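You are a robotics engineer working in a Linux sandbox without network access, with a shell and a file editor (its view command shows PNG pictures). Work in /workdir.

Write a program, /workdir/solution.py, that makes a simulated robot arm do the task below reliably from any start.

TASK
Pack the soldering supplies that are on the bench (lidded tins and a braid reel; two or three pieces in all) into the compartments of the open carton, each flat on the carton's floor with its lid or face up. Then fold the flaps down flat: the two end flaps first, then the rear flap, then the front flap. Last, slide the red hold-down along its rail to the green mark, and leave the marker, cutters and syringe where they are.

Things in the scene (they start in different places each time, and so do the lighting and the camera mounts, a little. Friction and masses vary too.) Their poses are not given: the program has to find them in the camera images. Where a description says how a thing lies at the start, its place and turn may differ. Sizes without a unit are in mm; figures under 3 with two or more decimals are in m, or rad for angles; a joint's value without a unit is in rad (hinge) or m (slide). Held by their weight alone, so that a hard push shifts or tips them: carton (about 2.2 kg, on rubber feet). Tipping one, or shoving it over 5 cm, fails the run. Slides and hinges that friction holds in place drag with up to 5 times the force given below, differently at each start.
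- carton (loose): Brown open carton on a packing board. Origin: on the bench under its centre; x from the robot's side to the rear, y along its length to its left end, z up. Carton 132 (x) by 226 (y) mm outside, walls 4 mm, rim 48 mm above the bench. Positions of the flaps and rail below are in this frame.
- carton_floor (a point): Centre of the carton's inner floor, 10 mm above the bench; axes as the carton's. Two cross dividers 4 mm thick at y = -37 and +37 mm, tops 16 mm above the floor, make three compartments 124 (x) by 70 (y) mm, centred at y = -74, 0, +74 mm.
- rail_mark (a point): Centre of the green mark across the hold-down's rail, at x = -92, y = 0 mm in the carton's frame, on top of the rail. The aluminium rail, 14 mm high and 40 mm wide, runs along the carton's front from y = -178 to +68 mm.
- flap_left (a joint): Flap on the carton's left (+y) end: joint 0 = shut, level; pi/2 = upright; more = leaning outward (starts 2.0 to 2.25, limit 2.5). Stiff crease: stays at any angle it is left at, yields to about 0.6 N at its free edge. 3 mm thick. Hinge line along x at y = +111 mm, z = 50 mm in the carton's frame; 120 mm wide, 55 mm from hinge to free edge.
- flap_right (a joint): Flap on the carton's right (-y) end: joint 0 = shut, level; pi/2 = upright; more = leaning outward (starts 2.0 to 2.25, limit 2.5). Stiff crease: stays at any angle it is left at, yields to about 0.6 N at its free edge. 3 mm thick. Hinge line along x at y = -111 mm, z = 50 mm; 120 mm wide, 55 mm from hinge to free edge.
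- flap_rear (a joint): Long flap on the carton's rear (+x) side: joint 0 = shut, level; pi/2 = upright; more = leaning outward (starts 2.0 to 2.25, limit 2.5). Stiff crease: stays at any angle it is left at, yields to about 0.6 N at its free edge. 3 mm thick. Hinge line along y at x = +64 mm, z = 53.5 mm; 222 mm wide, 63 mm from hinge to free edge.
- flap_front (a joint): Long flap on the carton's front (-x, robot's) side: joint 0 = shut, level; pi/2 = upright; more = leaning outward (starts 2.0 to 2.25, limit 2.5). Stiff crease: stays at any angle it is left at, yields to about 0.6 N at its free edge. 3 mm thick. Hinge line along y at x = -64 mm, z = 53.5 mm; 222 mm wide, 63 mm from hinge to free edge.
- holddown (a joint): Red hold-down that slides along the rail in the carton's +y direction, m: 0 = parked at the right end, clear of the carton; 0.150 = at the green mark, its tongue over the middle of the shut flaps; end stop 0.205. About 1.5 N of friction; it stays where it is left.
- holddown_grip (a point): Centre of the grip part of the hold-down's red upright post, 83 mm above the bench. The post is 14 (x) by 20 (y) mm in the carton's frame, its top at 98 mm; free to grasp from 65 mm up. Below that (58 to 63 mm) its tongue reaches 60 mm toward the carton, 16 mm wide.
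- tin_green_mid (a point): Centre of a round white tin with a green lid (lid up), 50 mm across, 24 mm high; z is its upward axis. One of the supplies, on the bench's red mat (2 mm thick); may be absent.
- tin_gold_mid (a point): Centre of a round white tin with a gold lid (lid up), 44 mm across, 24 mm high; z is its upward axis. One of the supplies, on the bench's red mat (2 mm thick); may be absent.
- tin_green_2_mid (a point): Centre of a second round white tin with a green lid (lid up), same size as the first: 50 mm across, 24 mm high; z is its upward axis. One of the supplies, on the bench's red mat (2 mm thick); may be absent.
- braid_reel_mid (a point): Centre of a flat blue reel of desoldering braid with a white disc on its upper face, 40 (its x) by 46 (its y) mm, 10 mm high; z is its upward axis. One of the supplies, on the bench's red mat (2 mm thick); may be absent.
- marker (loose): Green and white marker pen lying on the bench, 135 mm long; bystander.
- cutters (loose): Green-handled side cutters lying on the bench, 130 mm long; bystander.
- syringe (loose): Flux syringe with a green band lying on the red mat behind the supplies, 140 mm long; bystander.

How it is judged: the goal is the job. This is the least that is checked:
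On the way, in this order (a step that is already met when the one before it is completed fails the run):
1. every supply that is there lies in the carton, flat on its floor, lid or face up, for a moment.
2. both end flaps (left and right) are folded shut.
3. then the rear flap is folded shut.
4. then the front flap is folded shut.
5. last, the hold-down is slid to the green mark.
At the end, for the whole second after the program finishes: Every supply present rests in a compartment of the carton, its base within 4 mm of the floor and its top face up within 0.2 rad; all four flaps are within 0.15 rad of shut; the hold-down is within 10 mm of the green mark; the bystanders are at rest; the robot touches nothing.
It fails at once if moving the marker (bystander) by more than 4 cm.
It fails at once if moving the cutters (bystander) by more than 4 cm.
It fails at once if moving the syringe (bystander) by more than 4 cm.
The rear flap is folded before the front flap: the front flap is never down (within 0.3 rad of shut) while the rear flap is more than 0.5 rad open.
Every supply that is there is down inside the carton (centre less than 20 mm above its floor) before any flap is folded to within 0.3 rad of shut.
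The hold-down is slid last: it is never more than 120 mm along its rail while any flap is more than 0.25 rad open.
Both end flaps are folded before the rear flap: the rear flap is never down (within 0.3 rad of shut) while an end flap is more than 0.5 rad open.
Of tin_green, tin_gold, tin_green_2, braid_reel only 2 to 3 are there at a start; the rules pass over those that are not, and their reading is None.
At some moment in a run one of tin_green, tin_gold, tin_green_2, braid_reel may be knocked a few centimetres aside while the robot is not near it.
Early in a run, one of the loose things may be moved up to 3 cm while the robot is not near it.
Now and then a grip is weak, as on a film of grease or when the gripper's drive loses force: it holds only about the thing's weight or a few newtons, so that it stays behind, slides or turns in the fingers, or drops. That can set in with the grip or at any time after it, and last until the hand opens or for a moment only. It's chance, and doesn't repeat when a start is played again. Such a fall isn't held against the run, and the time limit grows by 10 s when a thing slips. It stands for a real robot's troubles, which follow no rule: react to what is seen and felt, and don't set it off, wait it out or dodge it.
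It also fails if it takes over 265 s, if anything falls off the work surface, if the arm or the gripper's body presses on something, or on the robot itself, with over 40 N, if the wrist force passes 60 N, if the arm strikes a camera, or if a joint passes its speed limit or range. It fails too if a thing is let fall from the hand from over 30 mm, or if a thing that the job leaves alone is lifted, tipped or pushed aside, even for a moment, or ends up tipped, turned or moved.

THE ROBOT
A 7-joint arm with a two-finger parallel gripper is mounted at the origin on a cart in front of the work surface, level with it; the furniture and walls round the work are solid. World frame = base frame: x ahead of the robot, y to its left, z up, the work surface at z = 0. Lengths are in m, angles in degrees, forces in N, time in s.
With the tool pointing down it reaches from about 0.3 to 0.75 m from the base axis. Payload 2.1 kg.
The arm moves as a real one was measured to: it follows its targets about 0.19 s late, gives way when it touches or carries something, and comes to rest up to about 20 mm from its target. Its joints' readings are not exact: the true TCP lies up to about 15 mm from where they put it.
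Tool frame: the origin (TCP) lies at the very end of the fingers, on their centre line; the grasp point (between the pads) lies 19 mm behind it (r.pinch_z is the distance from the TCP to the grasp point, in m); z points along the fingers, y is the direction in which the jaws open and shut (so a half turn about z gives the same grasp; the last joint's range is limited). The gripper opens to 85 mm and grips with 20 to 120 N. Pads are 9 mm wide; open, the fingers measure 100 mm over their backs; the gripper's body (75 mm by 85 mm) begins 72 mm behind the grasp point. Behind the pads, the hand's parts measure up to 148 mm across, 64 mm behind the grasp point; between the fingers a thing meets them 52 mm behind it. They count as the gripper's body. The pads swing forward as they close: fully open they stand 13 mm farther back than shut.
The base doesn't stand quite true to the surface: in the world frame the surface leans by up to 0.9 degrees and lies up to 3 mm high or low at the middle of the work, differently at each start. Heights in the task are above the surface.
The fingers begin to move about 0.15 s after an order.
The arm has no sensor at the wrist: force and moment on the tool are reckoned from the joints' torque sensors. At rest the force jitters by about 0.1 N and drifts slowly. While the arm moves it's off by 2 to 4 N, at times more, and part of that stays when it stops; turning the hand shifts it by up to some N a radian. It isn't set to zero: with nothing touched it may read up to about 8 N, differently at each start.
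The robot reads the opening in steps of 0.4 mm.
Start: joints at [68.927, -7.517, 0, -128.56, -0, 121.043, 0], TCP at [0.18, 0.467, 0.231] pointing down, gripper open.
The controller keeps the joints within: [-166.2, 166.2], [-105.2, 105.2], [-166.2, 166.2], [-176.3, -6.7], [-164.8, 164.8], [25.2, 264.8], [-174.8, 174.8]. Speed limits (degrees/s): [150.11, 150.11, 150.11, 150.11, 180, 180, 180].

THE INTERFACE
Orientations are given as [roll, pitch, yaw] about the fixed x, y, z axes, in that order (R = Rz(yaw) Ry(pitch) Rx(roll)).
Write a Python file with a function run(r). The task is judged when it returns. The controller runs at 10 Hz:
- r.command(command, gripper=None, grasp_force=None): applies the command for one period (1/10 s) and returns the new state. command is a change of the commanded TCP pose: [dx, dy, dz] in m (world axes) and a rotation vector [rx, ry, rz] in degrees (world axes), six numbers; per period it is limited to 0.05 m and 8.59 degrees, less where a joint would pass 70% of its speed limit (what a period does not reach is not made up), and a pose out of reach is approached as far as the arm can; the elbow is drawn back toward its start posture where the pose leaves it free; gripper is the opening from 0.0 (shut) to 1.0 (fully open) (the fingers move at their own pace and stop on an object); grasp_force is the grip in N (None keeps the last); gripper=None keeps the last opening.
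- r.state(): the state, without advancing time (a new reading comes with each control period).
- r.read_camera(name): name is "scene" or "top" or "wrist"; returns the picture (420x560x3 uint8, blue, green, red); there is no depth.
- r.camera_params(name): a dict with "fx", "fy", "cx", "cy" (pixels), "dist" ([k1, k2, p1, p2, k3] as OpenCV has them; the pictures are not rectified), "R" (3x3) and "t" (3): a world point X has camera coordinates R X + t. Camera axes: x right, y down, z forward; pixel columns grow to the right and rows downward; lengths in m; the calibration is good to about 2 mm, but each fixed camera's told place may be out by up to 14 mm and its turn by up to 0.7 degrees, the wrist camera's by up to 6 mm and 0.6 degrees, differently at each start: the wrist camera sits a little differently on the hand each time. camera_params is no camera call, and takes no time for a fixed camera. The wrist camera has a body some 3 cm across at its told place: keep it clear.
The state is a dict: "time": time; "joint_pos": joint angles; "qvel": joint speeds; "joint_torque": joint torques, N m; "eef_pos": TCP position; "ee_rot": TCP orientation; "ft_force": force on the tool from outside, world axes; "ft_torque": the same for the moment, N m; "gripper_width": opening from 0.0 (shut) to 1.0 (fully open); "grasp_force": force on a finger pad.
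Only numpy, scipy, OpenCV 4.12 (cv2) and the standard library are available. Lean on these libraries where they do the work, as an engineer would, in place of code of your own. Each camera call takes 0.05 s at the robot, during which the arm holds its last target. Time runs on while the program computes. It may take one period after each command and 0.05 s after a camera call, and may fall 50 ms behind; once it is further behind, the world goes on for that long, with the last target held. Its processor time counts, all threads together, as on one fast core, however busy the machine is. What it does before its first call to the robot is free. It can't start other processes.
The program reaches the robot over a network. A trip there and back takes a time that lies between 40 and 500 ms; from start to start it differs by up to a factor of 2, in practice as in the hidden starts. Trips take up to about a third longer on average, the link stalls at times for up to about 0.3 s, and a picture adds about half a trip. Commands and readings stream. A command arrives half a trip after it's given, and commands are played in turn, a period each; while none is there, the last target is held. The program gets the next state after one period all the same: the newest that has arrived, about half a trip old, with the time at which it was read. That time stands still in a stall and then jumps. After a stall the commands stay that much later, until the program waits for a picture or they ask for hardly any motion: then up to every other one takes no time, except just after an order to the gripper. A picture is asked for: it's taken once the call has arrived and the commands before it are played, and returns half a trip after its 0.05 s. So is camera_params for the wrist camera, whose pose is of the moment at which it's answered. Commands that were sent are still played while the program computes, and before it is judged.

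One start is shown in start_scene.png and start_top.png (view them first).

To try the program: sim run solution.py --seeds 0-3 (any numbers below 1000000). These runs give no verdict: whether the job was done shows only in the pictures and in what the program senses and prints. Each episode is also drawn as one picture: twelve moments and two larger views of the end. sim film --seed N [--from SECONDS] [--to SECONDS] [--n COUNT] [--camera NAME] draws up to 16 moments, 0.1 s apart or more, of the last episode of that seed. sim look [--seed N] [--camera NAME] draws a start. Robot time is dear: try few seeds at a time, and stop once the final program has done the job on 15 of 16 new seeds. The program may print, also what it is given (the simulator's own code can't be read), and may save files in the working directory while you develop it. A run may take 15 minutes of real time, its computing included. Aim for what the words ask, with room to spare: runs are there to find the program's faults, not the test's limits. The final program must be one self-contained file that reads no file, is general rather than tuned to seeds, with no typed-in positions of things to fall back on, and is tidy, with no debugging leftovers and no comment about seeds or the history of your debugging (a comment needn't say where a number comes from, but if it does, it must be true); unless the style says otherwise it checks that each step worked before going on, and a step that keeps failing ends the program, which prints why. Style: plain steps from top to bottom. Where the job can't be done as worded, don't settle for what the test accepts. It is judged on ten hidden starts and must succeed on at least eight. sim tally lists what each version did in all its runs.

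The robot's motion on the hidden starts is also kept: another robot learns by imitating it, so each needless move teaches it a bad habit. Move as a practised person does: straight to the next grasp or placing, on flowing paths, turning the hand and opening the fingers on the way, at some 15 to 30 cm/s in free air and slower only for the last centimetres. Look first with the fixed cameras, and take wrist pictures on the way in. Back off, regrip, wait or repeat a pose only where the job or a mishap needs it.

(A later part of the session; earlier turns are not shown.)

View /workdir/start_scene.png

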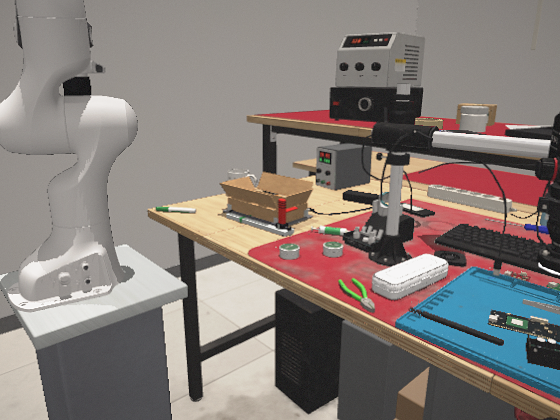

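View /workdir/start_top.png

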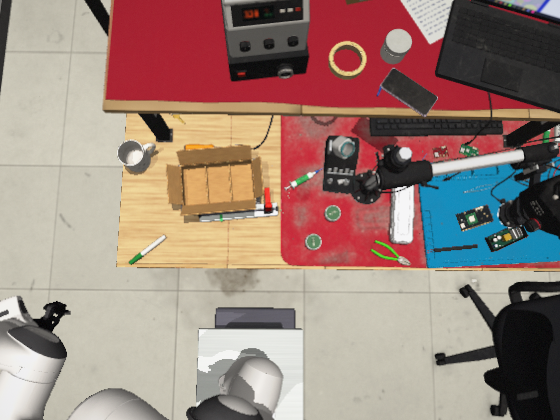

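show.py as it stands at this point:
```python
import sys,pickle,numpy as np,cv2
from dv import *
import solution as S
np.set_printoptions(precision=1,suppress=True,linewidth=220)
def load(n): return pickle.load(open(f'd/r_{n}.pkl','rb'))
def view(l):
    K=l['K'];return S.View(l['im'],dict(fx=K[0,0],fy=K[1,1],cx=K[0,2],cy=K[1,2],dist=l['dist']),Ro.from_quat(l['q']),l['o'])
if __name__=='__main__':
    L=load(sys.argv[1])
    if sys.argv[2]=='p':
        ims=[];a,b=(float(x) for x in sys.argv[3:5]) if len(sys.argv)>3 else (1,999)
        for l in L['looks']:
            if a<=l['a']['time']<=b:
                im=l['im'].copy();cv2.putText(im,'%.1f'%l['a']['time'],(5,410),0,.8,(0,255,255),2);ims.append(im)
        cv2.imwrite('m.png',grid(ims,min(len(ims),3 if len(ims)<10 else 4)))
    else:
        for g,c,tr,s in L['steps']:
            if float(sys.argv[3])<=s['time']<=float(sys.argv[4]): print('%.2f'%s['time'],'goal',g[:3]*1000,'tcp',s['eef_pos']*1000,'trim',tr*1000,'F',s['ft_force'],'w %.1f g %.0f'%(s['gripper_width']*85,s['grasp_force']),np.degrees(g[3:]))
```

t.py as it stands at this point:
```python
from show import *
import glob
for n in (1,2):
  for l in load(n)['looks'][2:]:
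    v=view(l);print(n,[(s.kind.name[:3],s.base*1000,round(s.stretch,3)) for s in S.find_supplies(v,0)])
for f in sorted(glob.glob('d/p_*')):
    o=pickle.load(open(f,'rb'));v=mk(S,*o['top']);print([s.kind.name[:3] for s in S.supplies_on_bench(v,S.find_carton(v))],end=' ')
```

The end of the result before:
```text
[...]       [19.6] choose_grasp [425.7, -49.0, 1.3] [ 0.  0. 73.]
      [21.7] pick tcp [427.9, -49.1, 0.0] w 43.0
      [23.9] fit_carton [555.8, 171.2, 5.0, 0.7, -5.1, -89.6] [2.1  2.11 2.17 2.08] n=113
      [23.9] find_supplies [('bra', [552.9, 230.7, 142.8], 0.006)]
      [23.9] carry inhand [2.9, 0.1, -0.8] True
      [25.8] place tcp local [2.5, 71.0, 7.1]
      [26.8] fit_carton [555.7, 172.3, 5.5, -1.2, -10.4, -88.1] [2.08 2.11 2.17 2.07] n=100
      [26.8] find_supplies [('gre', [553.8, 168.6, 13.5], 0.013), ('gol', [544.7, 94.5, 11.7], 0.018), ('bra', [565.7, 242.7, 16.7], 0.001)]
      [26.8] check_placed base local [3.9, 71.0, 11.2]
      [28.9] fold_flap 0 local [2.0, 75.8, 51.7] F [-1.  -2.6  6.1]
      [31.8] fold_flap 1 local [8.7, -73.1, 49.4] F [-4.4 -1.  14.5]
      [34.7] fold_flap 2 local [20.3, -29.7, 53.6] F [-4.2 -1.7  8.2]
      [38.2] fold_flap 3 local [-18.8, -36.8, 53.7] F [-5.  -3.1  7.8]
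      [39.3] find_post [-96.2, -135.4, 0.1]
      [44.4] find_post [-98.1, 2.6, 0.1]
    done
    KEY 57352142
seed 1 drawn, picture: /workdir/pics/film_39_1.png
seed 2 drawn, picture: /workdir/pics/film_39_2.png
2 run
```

View /workdir/pics/film_39_2.png

```bash
cd /workdir; python3 show.py 2 s 3.8 6; python3 show.py 2 s 26.8 46; cat > t.py <<'E'
from show import *
ims=[]
for n in (1,2):
  for l in load(n)['looks'][-2:]: ims.append(cv2.resize(l['im'],None,fx=1.6,fy=1.6))
cv2.imwrite('m.png',grid(ims,2))
E
python3 t.py
```

View /workdir/m.png

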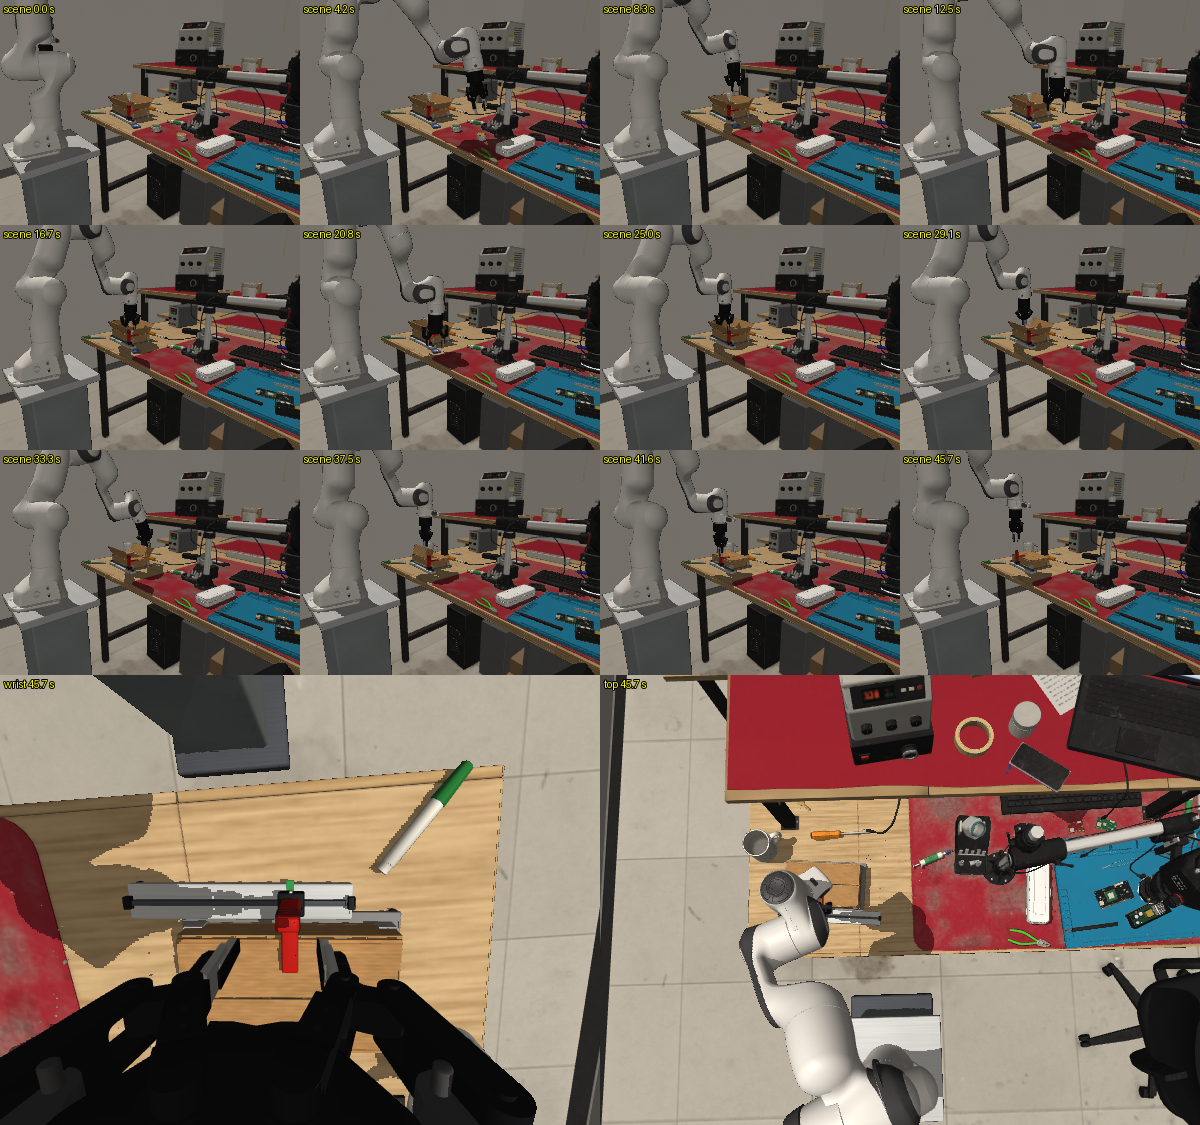

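```text
3.87 goal [ 486.2 -298.9  128.5] tcp [ 481.3 -285.9  139.1] trim [0.8 0.2 1.2] F [-0.2  0.1 -0.2] w 69.9 g 0 [  0.   13.8 100. ]
3.97 goal [ 484.4 -306.6  111.2] tcp [ 484.  -291.4  136.6] trim [1.2 0.1 1.3] F [-0.1  1.  -0.1] w 69.9 g 0 [  0.   13.8 100. ]
4.07 goal [ 483.1 -312.6   92.2] tcp [ 486.5 -294.7  132.2] trim [ 1.2 -0.2  1.5] F [1.2 0.9 0.7] w 69.9 g 0 [  0.   13.8 100. ]
4.17 goal [ 482.2 -316.7   72.7] tcp [ 486.9 -299.2  122.6] trim [ 1.  -0.4  1.6] F [0.  0.3 1.3] w 69.9 g 0 [  0.   13.8 100. ]
4.27 goal [ 481.7 -318.8   54.8] tcp [ 484.9 -305.2  107.6] trim [ 0.9 -0.6  1.7] F [1.1 0.4 0.5] w 69.9 g 0 [  0.   13.8 100. ]
4.37 goal [ 481.6 -319.6   41.5] tcp [ 482.4 -311.1   88.9] trim [ 1.  -0.8  1.8] F [1.8 0.2 0.4] w 69.9 g 0 [  0.   13.8 100. ]
4.47 goal [ 481.5 -319.8   31.2] tcp [ 480.5 -315.3   69.1] trim [ 1.2 -1.   1.8] F [1.9 1.4 0. ] w 69.9 g 0 [  0.   13.8 100. ]
4.57 goal [ 481.5 -319.8   23.2] tcp [ 479.  -317.5   50.6] trim [ 1.5 -1.1  1.8] F [1.5 1.5 0.5] w 69.9 g 0 [  0.   13.8 100. ]
4.67 goal [ 481.5 -319.8   15.2] tcp [ 477.8 -318.1   35.2] trim [ 1.9 -1.3  1.8] F [ 1.   0.7 -0.5] w 69.9 g 0 [  0.   13.8 100. ]
4.77 goal [ 481.5 -319.8    7.8] tcp [ 477.  -317.8   23.8] trim [ 2.6 -1.6  1.8] F [ 1.7  0.6 -1.3] w 69.9 g 0 [  0.   13.8 100. ]
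4.87 goal [ 481.5 -319.8    4. ] tcp [ 476.5 -317.5   15.6] trim [ 3.5 -2.   1.8] F [ 1.9  0.5 -0.8] w 69.9 g 0 [  0.   13.8 100. ]
4.97 goal [ 481.5 -319.8    2.7] tcp [ 476.3 -317.5    9.2] trim [ 4.4 -2.5  1.8] F [ 1.3  0.2 -0.7] w 69.9 g 0 [  0.   13.8 100. ]
5.07 goal [ 481.5 -319.8    2.7] tcp [ 477.4 -318.3    4.4] trim [ 5.2 -2.7  1.8] F [ 1.   0.7 -1.2] w 69.9 g 0 [  0.   13.8 100. ]
5.17 goal [ 481.5 -319.8    2.7] tcp [ 479.1 -319.5    1. ] trim [ 5.2 -2.7  1.8] F [ 1.2  0.5 -1.3] w 69.9 g 0 [  0.   13.8 100. ]
5.27 goal [ 481.5 -319.8    2.7] tcp [ 481.1 -320.6   -0.7] trim [ 5.2 -2.7  1.8] F [ 0.8  0.3 -1.2] w 69.5 g 0 [  0.   13.8 100. ]
5.37 goal [ 481.5 -319.8    2.7] tcp [ 484.8 -320.8   -0.4] trim [ 5.2 -2.7  1.8] F [0.1 4.6 4.5] w 55.3 g 2 [  0.   13.8 100. ]
5.47 goal [ 481.5 -319.8    2.7] tcp [ 491.4 -319.2    2.1] trim [ 5.2 -2.7  1.8] F [-2.4  1.6  2.2] w 41.1 g 49 [  0.   13.8 100. ]
5.57 goal [ 481.5 -319.7    8.2] tcp [ 491.6 -320.     2.1] trim [ 3.2 -2.7  1.9] F [-0.4  3.1  2.9] w 41.1 g 47 [  0.   13.8 100. ]
5.67 goal [ 481.7 -318.8   19.2] tcp [ 491.5 -320.7    2.5] trim [ 1.2 -2.5  2. ] F [ 0.7  1.5 -0.2] w 38.4 g 45 [  0.   13.8 100. ]
5.77 goal [ 482.3 -315.5   35.3] tcp [ 488.2 -320.7    3.6] trim [-0.1 -2.3  2. ] F [ 0.4 -0.2 -1.6] w 37.7 g 43 [ 0.  13.8 99.9]
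5.87 goal [ 483.7 -307.2   55.6] tcp [ 484.9 -319.9    7.9] trim [-0.8 -2.3  2. ] F [-0.  -0.4 -2.3] w 37.7 g 43 [ 0.  13.8 99.6]
5.97 goal [ 486.5 -291.5   77.3] tcp [ 482.8 -318.7   17.7] trim [-0.9 -2.3  2. ] F [-0.7  0.8 -2.9] w 37.7 g 43 [ 0.  13.8 99.1]
26.97 goal [565.5 291.9 138.5] tcp [567.3 275.4 149.4] trim [0.9 1.6 1.6] F [-0.6 -1.2 -0.8] w 59.2 g 0 [ 0.   0.  84.9]
27.07 goal [565.9 302.6 133.5] tcp [566.3 277.8 148.5] trim [0.6 1.4 0.6] F [-0.8 -2.7 -0.9] w 58.8 g 0 [ 0.  0. 85.]
27.17 goal [567.2 317.  129.9] tcp [566.9 283.  144.8] trim [0.3 1.3 0.2] F [-0.2 -2.5 -0.8] w 44.6 g 0 [ 0.  0. 85.]
27.27 goal [568.4 329.6 122. ] tcp [566.8 292.6 138.7] trim [0.1 1.2 0.1] F [-0.5 -2.1 -1.1] w 30.0 g 0 [ 0.  0. 85.]
27.37 goal [569.1 336.  108.7] tcp [566.1 305.4 131.8] trim [0.1 1.3 0.3] F [-1.6 -0.6 -1.8] w 15.0 g 0 [ 0.  0. 85.]
27.47 goal [569.2 335.6  93.8] tcp [566.3 319.6 124.6] trim [0.3 1.4 0.6] F [-0.5 -2.4 -1.2] w 0.8 g 0 [ 0.  0. 85.]
27.57 goal [568.8 330.1  83. ] tcp [566.8 331.9 115.1] trim [0.5 1.5 0.7] F [ 0.7 -1.1 -0.8] w 0.0 g 0 [ 0.  0. 85.]
27.67 goal [568.1 322.4  81.5] tcp [566.5 338.6 102. ] trim [0.8 1.1 0.6] F [ 0.4  0.4 -0. ] w 0.0 g 0 [ 0.  0. 85.]
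27.77 goal [567.1 311.2  88.8] tcp [566.8 338.8  88.1] trim [0.8 1.1 0.6] F [ 0.6  0.7 -1.5] w 0.0 g 0 [ 0.  0. 85.]
27.87 goal [565.8 297.4  94.5] tcp [566.  333.1  78.5] trim [0.8 1.1 0.6] F [-0.2  0.5 -1.8] w 0.0 g 0 [ 0.  0. 85.]
27.97 goal [564.5 282.6  96.4] tcp [566.1 324.4  76. ] trim [0.8 1.1 0.6] F [ 0.5  1.5 -2.6] w 0.0 g 0 [ 0.  0. 85.]
28.07 goal [563.2 267.9  94.3] tcp [567.  313.9  80.3] trim [0.8 1.1 0.6] F [ 0.7  2.3 -3.5] w -0.0 g 0 [ 0.  0. 85.]
28.17 goal [562.1 254.7  87.5] tcp [567.4 300.5  86.6] trim [0.8 1.1 0.6] F [ 0.7  2.7 -2.4] w 0.0 g 0 [ 0.  0. 85.]
28.27 goal [561.5 246.8  77. ] tcp [567.1 285.2  90.7] trim [0.8 1.1 0.6] F [ 0.1  1.3 -1.6] w 0.0 g 0 [ 0.  0. 85.]
28.37 goal [561.4 244.5  68.5] tcp [566.2 270.7  90. ] trim [0.8 1.1 0.6] F [ 0.9  1.1 -0.6] w 0.0 g 1 [ 0.  0. 85.]
28.47 goal [561.5 244.2  63. ] tcp [565.2 259.1  83.9] trim [0.8 1.1 0.6] F [ 1.7  0.9 -1.1] w 0.0 g 0 [ 0.  0. 85.]
28.57 goal [561.5 244.2  59. ] tcp [564.3 251.9  74.5] trim [0.8 1.1 0.6] F [ 1.9 -0.5 -1.1] w 0.0 g 0 [ 0.  0. 85.]
28.67 goal [561.5 244.2  55. ] tcp [563.8 248.8  65.5] trim [0.8 1.1 0.6] F [ 2.5 -1.2 -0.3] w 0.0 g 0 [ 0.  0. 85.]
28.77 goal [561.5 244.2  51. ] tcp [563.5 247.8  58.7] trim [0.8 1.1 0.6] F [ 2.2 -1.1 -0.1] w 0.0 g 0 [ 0.  0. 85.]
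28.87 goal [561.5 244.2  47. ] tcp [563.8 247.8  57.2] trim [0.8 1.1 0.6] F [-1.  -2.6  6.1] w -0.0 g 3 [ 0.  0. 85.]
28.97 goal [561.4 241.9  62.2] tcp [563.7 247.8  57.1] trim [0.4 0.4 0.6] F [-0.1 -1.7  7.4] w -0.0 g 4 [ 0.  0. 85.]
29.07 goal [561.1 236.6  71.8] tcp [563.7 247.8  57.4] trim [-0.1 -0.3  0.6] F [ 1.  -1.1  3.1] w -0.0 g 2 [ 0.  0. 85.]
29.17 goal [560.7 226.3  84.7] tcp [562.6 246.8  58.1] trim [-0.3 -0.9  0.4] F [ 2.  -1.1 -0.9] w 0.0 g 0 [ 0.  0. 85.]
29.27 goal [560.  209.4  98.7] tcp [560.8 243.1  60.9] trim [-0.2 -1.   0.4] F [ 1.  -0.5 -2.2] w 0.0 g 0 [ 0.  0. 85.]
29.37 goal [559.  185.6 111.4] tcp [560.4 236.1  68.6] trim [-0.1 -0.8  0.5] F [ 0.2  0.9 -2.4] w 0.0 g 0 [ 0.  0. 85.]
29.47 goal [557.9 160.1 120.2] tcp [561.2 223.9  81. ] trim [-0.1 -0.5  0.8] F [ 0.1  0.7 -1.6] w 0.0 g 0 [ 0.  0. 85.]
29.57 goal [556.7 133.9 126.3] tcp [562.4 205.   95.6] trim [-0.3 -0.3  1. ] F [-0.4  1.4 -2.2] w 0.0 g 0 [ 0.  0. 85.]
29.67 goal [555.6 107.2 130.1] tcp [563.3 180.5 109.6] trim [-0.6 -0.2  1.2] F [-0.3  0.8 -1.5] w 0.0 g 0 [ 0.  0. 85.]
29.77 goal [554.5  81.3 132.4] tcp [564.1 153.2 120.4] trim [-1.  -0.2  1.3] F [-1.1  0.3 -1.7] w 0.0 g 0 [ 0.  0. 85.]
29.87 goal [553.6  60.3 133.3] tcp [562.8 125.4 127. ] trim [-1.5 -0.2  1.3] F [-1.4 -0.3 -1.9] w 0.0 g 0 [ 0.  0. 85.]
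29.97 goal [552.7  40.4 133.5] tcp [559.8  98.1 130.3] trim [-1.8 -0.2  1.3] F [-0.8 -0.5 -1.1] w 0.0 g 0 [ 0.  0. 85.]
30.07 goal [551.5  25.9 130.1] tcp [556.4  73.3 131.7] trim [-2.  -0.1  1.4] F [ 0.5 -0.3 -2. ] w 0.0 g 0 [ 0.  0. 85.]
30.17 goal [550.4  13.3 122.2] tcp [552.9  52.  132. ] trim [-1.9 -0.1  1.5] F [ 0.3  0.6 -2.1] w 0.0 g 0 [ 0.  0. 85.]
30.27 goal [550.    6.9 108.9] tcp [550.3  34.6 130.8] trim [-1.7 -0.2  1.6] F [-0.2  0.2 -0.8] w 0.0 g 0 [ 0.  0. 85.]
30.37 goal [550.2   7.2  94. ] tcp [548.7  21.3 126.6] trim [-1.4 -0.2  1.7] F [ 0.3  0.3 -0.3] w 0.0 g 0 [ 0.  0. 85.]
30.47 goal [550.8  12.4  82.8] tcp [547.9  12.3 118.4] trim [-1.  -0.2  1.6] F [-0.5 -0.9 -0.5] w 0.0 g 0 [ 0.  0. 85.]
30.57 goal [551.5  20.4  81. ] tcp [547.6   7.9 105.9] trim [-0.7 -0.2  1.6] F [ 0.  -1.3 -1.6] w 0.0 g 0 [ 0.  0. 85.]
30.67 goal [552.4  31.5  88.5] tcp [547.5   7.8  91.8] trim [-0.7 -0.2  1.6] F [-0.4 -1.2 -1.8] w 0.0 g 0 [ 0.  0. 85.]
30.77 goal [553.5  45.2  94.5] tcp [545.6  11.5  80.5] trim [-0.7 -0.2  1.6] F [ 0.5 -1.2 -3.2] w 0.0 g 0 [ 0.  0. 85.]
30.87 goal [554.8  59.9  96.8] tcp [545.7  19.7  78.4] trim [-0.7 -0.2  1.6] F [-0.2 -2.1 -3.5] w 0.0 g 0 [ 0.  0. 85.]
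30.97 goal [556.1  74.7  95.1] tcp [547.3  31.1  83.9] trim [-0.7 -0.2  1.6] F [-1.7 -3.9 -2.2] w 0.0 g 1 [ 0.  0. 85.]
31.07 goal [557.4  88.2  88.8] tcp [550.   44.9  90.1] trim [-0.7 -0.2  1.6] F [ 0.4 -2.5 -2.4] w 0.0 g 1 [ 0.  0. 85.]
31.17 goal [558.3  96.8  78.3] tcp [553.1  59.9  93.4] trim [-0.7 -0.2  1.6] F [-0.6 -3.2 -2.6] w 0.0 g 1 [ 0.  0. 85.]
31.27 goal [558.6  99.4  69.5] tcp [554.6  73.6  91.7] trim [-0.7 -0.2  1.6] F [ 0.1 -2.4 -2.5] w 0.0 g 1 [ 0.  0. 85.]
31.37 goal [558.8  99.8  63.2] tcp [555.7  84.7  85.1] trim [-0.7 -0.2  1.6] F [ 0.7 -2.2 -1.7] w 0.0 g 1 [ 0.  0. 85.]
31.47 goal [558.8  99.8  59.2] tcp [556.5  92.5  75.9] trim [-0.7 -0.2  1.6] F [ 0.3 -0.5 -0.3] w -0.0 g 1 [ 0.  0. 85.]
31.57 goal [558.8  99.8  55.2] tcp [556.9  96.7  66.9] trim [-0.7 -0.2  1.6] F [-0.5  0.  -1.6] w -0.0 g 1 [ 0.  0. 85.]
31.67 goal [558.8  99.8  51.2] tcp [557.2  98.4  59.9] trim [-0.7 -0.2  1.6] F [-0.7  0.1 -0.3] w -0.0 g 1 [ 0.  0. 85.]
31.77 goal [558.8  99.8  47.2] tcp [557.3  98.9  55.2] trim [-0.7 -0.2  1.6] F [-4.4 -1.  14.5] w -0.0 g 10 [ 0.  0. 85.]
31.87 goal [559.7 100.2  60.6] tcp [557.3  98.9  55.3] trim [-0.4  0.   1.6] F [-3.7 -0.1  8.3] w -0.0 g 5 [-0.  0. 85.]
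31.97 goal [562.  101.   71.3] tcp [557.3  98.9  55.6] trim [-0.1  0.2  1.5] F [-2.9  0.2  2.7] w -0.0 g 2 [-0.2  0.  85. ]
32.07 goal [567.  102.8  86.9] tcp [557.1  99.   56.5] trim [0.3 0.4 1.4] F [-0.   0.8 -3.1] w 0.0 g 0 [-0.7  0.  85. ]
32.17 goal [576.7 106.4 106.3] tcp [558.7  99.6  60.6] trim [0.5 0.5 1.4] F [-0.3  0.8 -4.2] w 0.0 g 0 [-2.3  0.  85. ]
32.27 goal [594.2 112.8 125.6] tcp [563.6 100.9  70.4] trim [0.3 0.6 1.4] F [-0.1  0.7 -4.5] w 0.0 g 0 [-5.6  0.  85. ]
32.37 goal [615.4 120.6 137.3] tcp [573.9 103.1  86.3] trim [-0.3  0.6  1.7] F [ 0.6 -0.5 -3.2] w 0.0 g 0 [-10.1   0.   85. ]
32.47 goal [634.3 127.6 142. ] tcp [587.7 106.6 105.9] trim [-0.8  0.7  2. ] F [-2.9 -1.1 -2.3] w 0.0 g 0 [-14.4   0.   85. ]
32.57 goal [651.6 133.9 143.1] tcp [605.  112.4 125.4] trim [-1.1  0.9  2.2] F [-1.6 -1.3 -1. ] w 0.0 g 0 [-18.3   0.   85. ]
32.67 goal [666.3 132.6 140.8] tcp [623.1 120.2 139.3] trim [-1.2  1.2  2.2] F [-1.4 -0.8 -0.6] w 0.0 g 0 [-20.3   0.   85. ]
32.77 goal [679.1 131.5 133.3] tcp [639.3 128.2 145.3] trim [-1.2  1.3  1.8] F [-1.1 -0.  -0.4] w 0.0 g 0 [-22.   0.  85.]
32.87 goal [685.3 130.9 119.9] tcp [652.2 133.9 143.9] trim [-1.1  1.1  1.6] F [-1.7  0.9 -0.4] w 0.0 g 0 [-22.9   0.   85. ]
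32.97 goal [685.3 130.9 104.9] tcp [664.7 135.3 138. ] trim [-1.1  0.7  1.8] F [-1.6  0.8 -0.3] w 0.0 g 0 [-22.9   0.   85. ]
33.07 goal [681.1 131.2  92.6] tcp [675.6 133.7 128.1] trim [-0.7  0.4  2.2] F [0.2 0.3 1.1] w 0.0 g 0 [-22.9   0.   85. ]
33.17 goal [672.1 132.   89.4] tcp [680.8 131.3 113.6] trim [-0.2  0.4  2.3] F [-1.2 -0.1 -0.9] w 0.0 g 0 [-22.9   0.   85. ]
33.27 goal [660.7 133.   96.5] tcp [681.3 130.2  98.5] trim [-0.2  0.4  2.3] F [-0.3 -1.6 -1.2] w 0.0 g 0 [-21.   0.  85.]
33.37 goal [647.3 134.2 103.1] tcp [675.3 130.   87. ] trim [-0.2  0.4  2.3] F [ 7.6 -3.3  5.8] w -0.0 g 9 [-18.8   0.   85. ]
33.47 goal [633.  135.5 107.4] tcp [672.7 130.4  89.8] trim [-0.2  0.4  2.3] F [ 3.  -1.8 -1.4] w -0.0 g 2 [-16.3   0.   85. ]
33.57 goal [618.1 136.8 108.8] tcp [663.5 130.9  94.4] trim [-0.2  0.4  2.3] F [ 1.6 -0.8 -2.4] w -0.0 g 1 [-13.5   0.   85. ]
33.67 goal [603.3 138.1 107.3] tcp [649.8 132.6 100.1] trim [-0.2  0.4  2.3] F [ 1.9 -1.8 -1.4] w -0.0 g 1 [-10.5   0.   85. ]
33.77 goal [589.1 139.4 102.7] tcp [633.5 135.  105. ] trim [-0.2  0.4  2.3] F [ 2.3 -1.4 -1.4] w -0.0 g 1 [-6.9  0.  85. ]
33.87 goal [577.4 140.4  93.5] tcp [617.  136.8 107.2] trim [-0.2  0.4  2.3] F [ 1.9 -1.4 -2.4] w -0.0 g 1 [-3.  0. 85.]
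33.97 goal [571.3 140.9  81.7] tcp [602.2 138.  105.5] trim [-0.2  0.4  2.3] F [ 3.6 -2.2 -3.3] w -0.0 g 1 [-0.7  0.  85. ]
34.07 goal [569.6 141.1  72.8] tcp [590.6 138.7 100.7] trim [-0.2  0.4  2.3] F [ 5.  -0.8 -1.6] w -0.0 g 1 [-0.1  0.  85. ]
34.17 goal [569.4 141.1  66.8] tcp [583.3 139.2  93.4] trim [-0.2  0.4  2.3] F [ 2.2 -1.5  0.1] w -0.0 g 1 [ 0.  0. 85.]
34.27 goal [569.4 141.1  62.8] tcp [578.7 140.   84.3] trim [-0.2  0.4  2.3] F [ 0.7 -2.1  1.2] w 0.0 g 1 [ 0.  0. 85.]
34.37 goal [569.4 141.1  58.8] tcp [575.1 140.6  74.8] trim [-0.2  0.4  2.3] F [ 1.3 -0.2 -0.2] w -0.0 g 1 [ 0.  0. 85.]
34.47 goal [569.4 141.1  54.8] tcp [573.2 140.9  67.2] trim [-0.2  0.4  2.3] F [ 1.9 -1.  -0.5] w -0.0 g 1 [ 0.  0. 85.]
34.57 goal [569.4 141.1  50.8] tcp [572.6 141.   62. ] trim [-0.2  0.4  2.3] F [ 1.1 -0.8 -0.4] w -0.0 g 1 [ 0.  0. 85.]
34.67 goal [569.4 141.1  46.8] tcp [572.7 141.   59.3] trim [-0.2  0.4  2.3] F [-4.2 -1.7  8.2] w -0.0 g 5 [ 0.  0. 85.]
34.77 goal [568.2 141.1  64.7] tcp [572.6 141.   59.4] trim [-0.9  0.4  2.3] F [-2.7 -1.4  8.3] w -0.0 g 5 [ 0.   0.  84.8]
34.87 goal [565.3 141.   75.3] tcp [572.4 141.   59.8] trim [-1.5  0.4  2.2] F [ 1.3 -0.3 -1. ] w 0.0 g 1 [ 0.  0. 84.]
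34.97 goal [559.2 141.   90.6] tcp [570.4 140.7  60.8] trim [-1.7  0.5  2.1] F [ 0.4 -0.3 -3.6] w 0.0 g 0 [ 0.   0.  80.8]
35.07 goal [550.  141.  105.5] tcp [566.9 140.1  64.8] trim [-1.5  0.7  2.2] F [ 0.4 -0.6 -4.7] w 0.0 g 0 [ 0.   0.  74.5]
35.17 goal [540.2 140.9 116.3] tcp [563.2 139.2  74.2] trim [-1.2  1.   2.3] F [-0.3 -0.3 -4.7] w 0.0 g 0 [ 0.   0.  66.8]
35.27 goal [531.  140.9 123.6] tcp [558.1 139.5  88.2] trim [-1.   1.2  2.4] F [ 2.2 -0.5 -3. ] w 0.0 g 0 [ 0.   0.  59.1]
35.37 goal [522.3 140.8 128.8] tcp [550.8 140.8 103.8] trim [-1.1  1.2  2.4] F [ 1.4 -1.5 -3.5] w 0.0 g 0 [ 0.   0.  51.3]
35.47 goal [513.8 140.8 132.7] tcp [541.8 142.2 117.3] trim [-1.3  1.   2.2] F [ 0.1 -0.7 -2.2] w 0.0 g 0 [ 0.   0.  43.6]
35.57 goal [505.5 140.7 135.6] tcp [532.  143.1 126.6] trim [-1.5  0.7  1.8] F [ 0.8 -1.  -3.6] w 0.0 g 0 [ 0.   0.  35.9]
35.67 goal [497.3 140.7 137.7] tcp [522.3 143.3 132.1] trim [-1.8  0.3  1.3] F [ 2.4 -0.9 -2.4] w 0.0 g 0 [ 0.   0.  28.1]
35.77 goal [489.3 140.6 139.3] tcp [512.7 142.8 134.7] trim [-1.9 -0.   1.1] F [ 1.8 -0.2 -2.2] w 0.0 g 0 [ 0.   0.  20.4]
35.87 goal [481.3 140.6 140.3] tcp [503.2 141.9 136.2] trim [-1.9 -0.2  1.1] F [ 1.4 -0.2 -2.6] w 0.0 g 0 [ 0.   0.  12.7]
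35.97 goal [474.  140.5 140.9] tcp [494.2 141.  137.2] trim [-1.8 -0.2  1.2] F [ 0.9 -1.3 -3.1] w 0.0 g 0 [0.  0.  5.5]
36.07 goal [468.2 140.5 141.1] tcp [486.8 140.4 138. ] trim [-1.8 -0.2  1.5] F [-0.8 -0.7 -2.2] w 0.0 g 0 [ 0.   0.  -0.3]
36.17 goal [463.4 140.5 141.2] tcp [479.4 139.6 138.7] trim [-1.7 -0.   1.8] F [-1.7  0.3 -2.4] w 0.0 g 0 [ 0.  0. -5.]
36.27 goal [448.7 141.8 138.6] tcp [472.4 138.8 139.3] trim [-1.7  0.3  2.1] F [-1.6 -0.5 -2. ] w 0.0 g 0 [ 0.  0. -5.]
36.37 goal [436.  142.9 131.2] tcp [466.  138.2 139.8] trim [-1.7  0.7  2.3] F [-2.1 -0.8 -2. ] w 0.0 g 0 [ 0.  0. -5.]
36.47 goal [430.  143.4 117.7] tcp [458.1 138.6 139.1] trim [-1.7  1.1  2.5] F [-2.2 -1.8 -0.8] w 0.0 g 0 [ 0.  0. -5.]
36.57 goal [430.9 143.3 102.8] tcp [447.7 140.2 135.7] trim [-1.8  1.4  2.7] F [-1.7 -2.1 -1.1] w 0.0 g 0 [ 0.  0. -5.]
36.67 goal [436.6 142.8  92.3] tcp [437.9 142.1 128. ] trim [-1.9  1.5  2.8] F [-2.3 -2.3  0.2] w 0.0 g 0 [ 0.  0. -5.]
36.77 goal [444.  142.1  90.9] tcp [432.4 143.2 116. ] trim [-2.   1.5  2.8] F [-1.8 -0.8 -1.5] w 0.0 g 0 [ 0.  0. -5.]
36.87 goal [455.3 141.2  98.3] tcp [431.3 143.1 103.5] trim [-2.   1.5  2.8] F [-1.1 -1.3 -2. ] w 0.0 g 0 [ 0.  0. -5.]
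36.97 goal [468.9 140.  104.4] tcp [433.8 143.6  94.7] trim [-2.   1.5  2.8] F [-2.5 -1.4 -2.1] w 0.0 g 0 [ 0.  0. -5.]
37.07 goal [483.5 138.7 107.3] tcp [442.3 144.6  92.5] trim [-2.   1.5  2.8] F [-2.1 -1.2 -2.7] w 0.0 g 0 [ 0.  0. -5.]
37.17 goal [498.4 137.4 106.7] tcp [452.1 144.1  95.9] trim [-2.   1.5  2.8] F [-4.9 -1.1 -0.9] w -0.0 g 2 [ 0.  0. -5.]
37.27 goal [512.8 136.1 102.6] tcp [464.5 143.  102.1] trim [-2.   1.5  2.8] F [-2.8  1.  -2.9] w 0.0 g 1 [ 0.  0. -5.]
37.37 goal [524.9 135.   94.1] tcp [478.7 141.6 106.1] trim [-2.   1.5  2.8] F [-3.4  0.4 -2.1] w 0.0 g 1 [ 0.  0. -5.]
37.47 goal [532.1 134.4  82.3] tcp [493.5 140.3 106.1] trim [-2.   1.5  2.8] F [-3.6  0.6 -2.3] w 0.0 g 1 [ 0.  0. -5.]
37.57 goal [534.2 134.1  73.1] tcp [506.4 139.2 101.5] trim [-2.   1.5  2.8] F [-4.2 -0.7  1.1] w 0.0 g 1 [ 0.  0. -5.]
37.67 goal [534.6 134.1  66.4] tcp [517.3 138.3  93.9] trim [-2.   1.5  2.8] F [-3.1 -1.5  1.8] w 0.0 g 1 [ 0.  0. -5.]
37.77 goal [534.6 134.1  62.4] tcp [525.6 137.7  84. ] trim [-2.   1.5  2.8] F [-1.1 -1.6  1.3] w -0.0 g 1 [ 0.  0. -5.]
37.87 goal [534.6 134.1  58.4] tcp [530.4 137.4  73.8] trim [-2.   1.5  2.8] F [-0.7 -2.2  1.9] w -0.0 g 1 [ 0.  0. -5.]
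37.97 goal [534.6 134.1  54.4] tcp [532.5 137.4  65.5] trim [-2.   1.5  2.8] F [-1.7 -1.8  1.5] w -0.0 g 1 [ 0.  0. -5.]
38.07 goal [534.6 134.1  50.4] tcp [533.1 137.4  60.1] trim [-2.   1.5  2.8] F [-1.8 -2.1  0.8] w 0.0 g 1 [ 0.  0. -5.]
38.17 goal [534.6 134.1  46.4] tcp [533.1 137.4  59.1] trim [-2.   1.5  2.8] F [-5.  -3.1  7.8] w 0.0 g 4 [ 0.  0. -5.]
38.27 goal [534.6 134.   64.6] tcp [533.1 137.4  59. ] trim [-1.7  0.8  2.9] F [-5.8 -3.2 10.9] w 0.0 g 6 [ 0.  0. -5.]
38.37 goal [533.8 133.2  75.5] tcp [533.  137.4  59.5] trim [-1.4  0.2  2.9] F [-1.3 -2.5  0.4] w 0.4 g 1 [ 0.  0. -5.]
38.47 goal [531.  130.2  91.5] tcp [532.6 137.1  61.2] trim [-1.  -0.4  2.9] F [-1.1 -2.2 -2.4] w 14.6 g 0 [ 0.  0. -5.]
38.57 goal [523.7 122.4 110.6] tcp [531.7 136.4  66.2] trim [-0.5 -0.9  2.9] F [-1.2 -1.6 -3.4] w 29.6 g 0 [ 0.  0. -5.]
38.67 goal [509.7 107.5 128. ] tcp [530.7 134.8  76.5] trim [-0.1 -1.3  2.9] F [-0.8 -0.4 -3.8] w 44.6 g 0 [ 0.  0. -5.]
38.77 goal [493.1  89.7 138.3] tcp [528.6 130.6  92. ] trim [ 0.1 -1.4  2.9] F [-0.4  1.  -3. ] w 49.9 g 0 [ 0.  0. -5.]
38.87 goal [478.7  74.3 142.8] tcp [523.1 121.4 110.6] trim [ 0.  -1.5  2.8] F [-0.2  1.  -1.7] w 49.9 g 0 [ 0.  0. -5.]
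38.97 goal [467.3  62.2 144.7] tcp [514.3 106.8 128.2] trim [-0.3 -1.4  2.5] F [ 0.1  1.3 -1.6] w 49.9 g 0 [ 0.  0. -5.]
39.07 goal [459.1  53.3 145.4] tcp [503.   89.6 140.5] trim [-0.8 -1.1  2.1] F [-1.1 -0.1 -1.8] w 49.9 g 0 [ 0.  0. -5.]
39.17 goal [452.1  46.  145.5] tcp [488.1  73.3 146.3] trim [-1.4 -0.7  1.7] F [-1.7 -0.8 -2.2] w 49.9 g 0 [ 0.  0. -5.]
39.38 goal [449.6  46.  134.4] tcp [459.6  52.  147.6] trim [-1.5 -0.6  1.4] F [-1.5 -3.6 -1.9] w 49.9 g 0 [ 0.  0. -5.]
39.48 goal [448.2  46.  120.2] tcp [453.2  50.1 146.8] trim [-1.1 -0.7  1.1] F [-1.2 -2.9 -2.4] w 49.9 g 0 [ 0.  0. -5.]
39.58 goal [447.9  46.  107.8] tcp [449.7  49.7 142.7] trim [-0.6 -1.1  1. ] F [-1.4 -3.3 -1.8] w 49.9 g 0 [ 0.  0. -5.]
39.68 goal [447.9  46.   99.8] tcp [448.2  49.4 133. ] trim [-0.3 -1.7  0.9] F [-1.7 -2.7 -1.1] w 49.9 g 0 [ 0.  0. -5.]
39.78 goal [447.9  46.   91.8] tcp [447.2  48.9 119.2] trim [-0.2 -2.1  0.9] F [-2.1 -2.  -1.6] w 49.9 g 0 [ 0.  0. -5.]
39.88 goal [447.9  46.   83.8] tcp [446.6  48.3 105.4] trim [ 0.  -2.4  0.9] F [-2.1 -0.6 -3.2] w 49.9 g 0 [ 0.  0. -5.]
39.98 goal [447.9  46.   79.5] tcp [446.8  47.4  94. ] trim [ 0.2 -2.6  0.9] F [-2.3 -1.6 -2.1] w 49.9 g 0 [ 0.  0. -5.]
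40.08 goal [447.9  46.   77.8] tcp [447.3  46.6  85.2] trim [ 0.3 -2.7  0.9] F [-2.3 -1.4 -2.2] w 49.9 g 0 [ 0.  0. -5.]
40.18 goal [447.9  46.   77.8] tcp [447.7  45.7  78.6] trim [ 0.3 -2.7  0.9] F [-1.8 -2.5 -2.3] w 49.9 g 0 [ 0.  0. -5.]
40.28 goal [447.9  46.   77.8] tcp [447.9  44.9  74.4] trim [ 0.3 -2.7  0.9] F [-1.3 -2.4 -1.8] w 49.6 g 0 [ 0.  0. -5.]
40.38 goal [447.9  46.   77.8] tcp [448.1  44.4  72.5] trim [ 0.3 -2.7  0.9] F [-1.2 -2.  -2.1] w 35.3 g 0 [ 0.  0. -5.]
40.48 goal [447.9  46.   77.8] tcp [448.3  44.2  72.3] trim [ 0.3 -2.7  0.9] F [-2.6 -0.5  0.3] w 20.4 g 1 [ 0.  0. -5.]
40.58 goal [447.9  46.   77.8] tcp [448.3  44.5  72.6] trim [ 0.3 -2.7  0.9] F [-3.4 -2.2  0.7] w 18.4 g 44 [ 0.  0. -5.]
40.68 goal [448.4  51.4  77.8] tcp [448.4  44.5  72.6] trim [ 0.3 -2.4  0.9] F [-3.4 -2.   0.8] w 18.4 g 44 [ 0.  0. -5.]
40.78 goal [449.4  62.4  77.8] tcp [448.3  44.5  72.6] trim [ 0.3 -2.1  0.9] F [-3.2 -3.3  0.8] w 18.4 g 44 [ 0.  0. -5.]
40.88 goal [450.7  77.3  77.7] tcp [448.5  45.   72.7] trim [ 0.4 -2.   0.9] F [-3.8 -5.4 -1.7] w 18.4 g 44 [ 0.  0. -5.]
40.98 goal [452.   92.3  77.7] tcp [448.8  48.7  72.8] trim [ 0.4 -2.   0.9] F [-3.2 -6.1 -2.8] w 18.4 g 44 [ 0.  0. -5.]
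41.08 goal [453.3 107.2  77.7] tcp [449.5  57.3  72.9] trim [ 0.4 -2.   0.9] F [-2.4 -7.1 -2.9] w 18.4 g 44 [ 0.  0. -5.]
41.18 goal [454.7 122.2  77.7] tcp [450.5  69.8  73. ] trim [ 0.4 -2.   0.9] F [-3.3 -6.7 -2.6] w 18.4 g 44 [ 0.  0. -5.]
41.28 goal [456.  137.1  77.7] tcp [451.8  84.9  73.2] trim [ 0.4 -2.   0.9] F [-2.8 -5.8 -2.8] w 18.4 g 44 [ 0.  0. -5.]
41.38 goal [457.3 152.   77.6] tcp [453.2 100.9  73.4] trim [ 0.4 -2.   0.9] F [-3.2 -5.7 -3. ] w 18.4 g 44 [ 0.  0. -5.]
41.48 goal [458.5 165.1  77.6] tcp [454.5 116.7  73.6] trim [ 0.4 -2.   0.9] F [-2.3 -5.4 -3.5] w 18.4 g 44 [ 0.  0. -5.]
41.58 goal [459.2 173.9  77.6] tcp [455.8 132.1  73.8] trim [ 0.4 -2.   0.9] F [-1.7 -5.2 -3.4] w 18.4 g 44 [ 0.  0. -5.]
41.68 goal [459.6 178.7  77.6] tcp [457.1 146.5  73.9] trim [ 0.4 -2.   0.9] F [-2.9 -5.4 -2.3] w 18.4 g 44 [ 0.  0. -5.]
41.78 goal [459.8 180.8  77.6] tcp [458.2 158.9  74.1] trim [ 0.4 -2.   0.9] F [-3.7 -5.1 -2.4] w 18.4 g 44 [ 0.  0. -5.]
41.88 goal [459.8 180.8  77.6] tcp [458.9 167.8  74.2] trim [ 0.4 -2.   0.9] F [-4.2 -5.4 -2.1] w 18.4 g 44 [ 0.  0. -5.]
41.98 goal [459.8 180.8  77.6] tcp [459.4 172.9  74.2] trim [ 0.4 -2.   0.9] F [-5.  -4.3 -1.9] w 18.4 g 44 [ 0.  0. -5.]
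42.08 goal [459.8 180.8  77.6] tcp [459.6 174.9  74.2] trim [ 0.4 -2.   0.9] F [-4.7 -4.4 -1.3] w 18.4 g 44 [ 0.  0. -5.]
42.18 goal [459.8 180.8  77.6] tcp [459.6 175.3  74.3] trim [ 0.5 -0.3  0.9] F [-4.8 -4.4 -1.3] w 18.4 g 44 [ 0.  0. -5.]
42.28 goal [459.8 180.8  77.6] tcp [459.6 175.3  74.3] trim [0.7 1.3 0.9] F [-4.9 -4.4 -1.2] w 18.4 g 44 [ 0.  0. -5.]
42.38 goal [459.8 180.8  77.6] tcp [459.6 175.4  74.3] trim [0.8 2.9 0.9] F [-4.4 -4.7 -1.4] w 18.4 g 44 [ 0.  0. -5.]
42.48 goal [459.8 180.8  77.6] tcp [459.6 176.2  74.3] trim [0.9 4.3 0.9] F [-4.1 -4.8 -1.3] w 18.4 g 44 [ 0.  0. -5.]
42.58 goal [459.8 180.8  77.6] tcp [459.8 177.8  74.3] trim [1.  5.2 0.9] F [-3.9 -4.9 -0.7] w 18.4 g 44 [ 0.  0. -5.]
42.68 goal [459.8 180.8  77.6] tcp [459.9 179.7  74.3] trim [1.  5.5 0.9] F [-3.7 -5.  -0.7] w 18.4 g 44 [ 0.  0. -5.]
42.78 goal [459.8 180.8  77.6] tcp [460.1 181.4  74.3] trim [1.  5.3 0.9] F [-4.1 -4.9 -0.9] w 18.4 g 44 [ 0.  0. -5.]
42.88 goal [459.8 180.8  77.6] tcp [460.2 182.8  74.3] trim [1.  4.7 0.9] F [-4.2 -5.2 -0.8] w 18.4 g 44 [ 0.  0. -5.]
42.98 goal [459.8 180.8  77.6] tcp [460.3 183.6  74.3] trim [0.9 3.9 0.9] F [-4.5 -5.4 -0.9] w 18.4 g 44 [ 0.  0. -5.]
43.08 goal [459.8 180.8  77.6] tcp [460.3 183.8  74.4] trim [0.8 3.  0.9] F [-4.6 -5.2 -0.7] w 18.4 g 44 [ 0.  0. -5.]
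43.18 goal [459.8 180.8  77.6] tcp [460.3 183.8  74.4] trim [0.7 2.1 0.9] F [-4.8 -4.8 -0.6] w 18.4 g 44 [ 0.  0. -5.]
43.28 goal [459.8 180.8  77.6] tcp [460.3 183.8  74.3] trim [0.6 1.2 0.9] F [-5.1 -4.5 -0.3] w 18.4 g 44 [ 0.  0. -5.]
43.38 goal [459.8 180.8  77.6] tcp [460.3 183.7  74.3] trim [0.6 1.2 0.9] F [-5.2 -4.2 -0.2] w 18.4 g 44 [ 0.  0. -5.]
43.48 goal [459.8 180.8  77.6] tcp [460.3 183.7  74.3] trim [0.6 1.2 0.9] F [-4.3 -3.3 -4.3] w 18.8 g 29 [ 0.  0. -5.]
43.58 goal [459.8 180.8  77.6] tcp [460.5 183.9  73.8] trim [0.6 1.2 0.9] F [-2.7 -2.2 -1.6] w 33.0 g 0 [ 0.  0. -5.]
43.68 goal [459.8 180.8  83.1] tcp [461.2 184.2  73.8] trim [0.4 0.5 1.7] F [-2.9 -2.2 -1.6] w 47.3 g 0 [ 0.  0. -5.]
43.78 goal [459.8 180.8  94.1] tcp [461.7 184.5  74.2] trim [-0.  -0.3  2.4] F [-2.5 -2.  -1.6] w 48.4 g 0 [ 0.  0. -5.]
43.88 goal [459.8 180.8 110.6] tcp [461.7 184.3  76.3] trim [-0.4 -1.   2.6] F [-2.2 -1.8 -2.6] w 48.4 g 0 [ 0.  0. -5.]
43.98 goal [459.8 180.8 125.5] tcp [461.2 183.6  82.5] trim [-0.6 -1.5  2.6] F [-2.1 -1.8 -4.1] w 48.4 g 0 [ 0.  0. -5.]
44.08 goal [459.8 180.8 135.8] tcp [461.3 182.7  94.1] trim [-0.9 -1.7  2.6] F [-0.9 -2.  -4.5] w 48.4 g 0 [ 0.  0. -5.]
44.18 goal [459.8 180.8 142. ] tcp [461.8 181.9 109.8] trim [-1.1 -1.9  2.6] F [-1.  -1.9 -3.8] w 48.4 g 0 [ 0.  0. -5.]
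44.28 goal [459.8 180.8 145.5] tcp [462.3 181.2 125.8] trim [-1.4 -1.9  2.6] F [-1.1 -1.4 -2.7] w 48.4 g 0 [ 0.  0. -5.]
```

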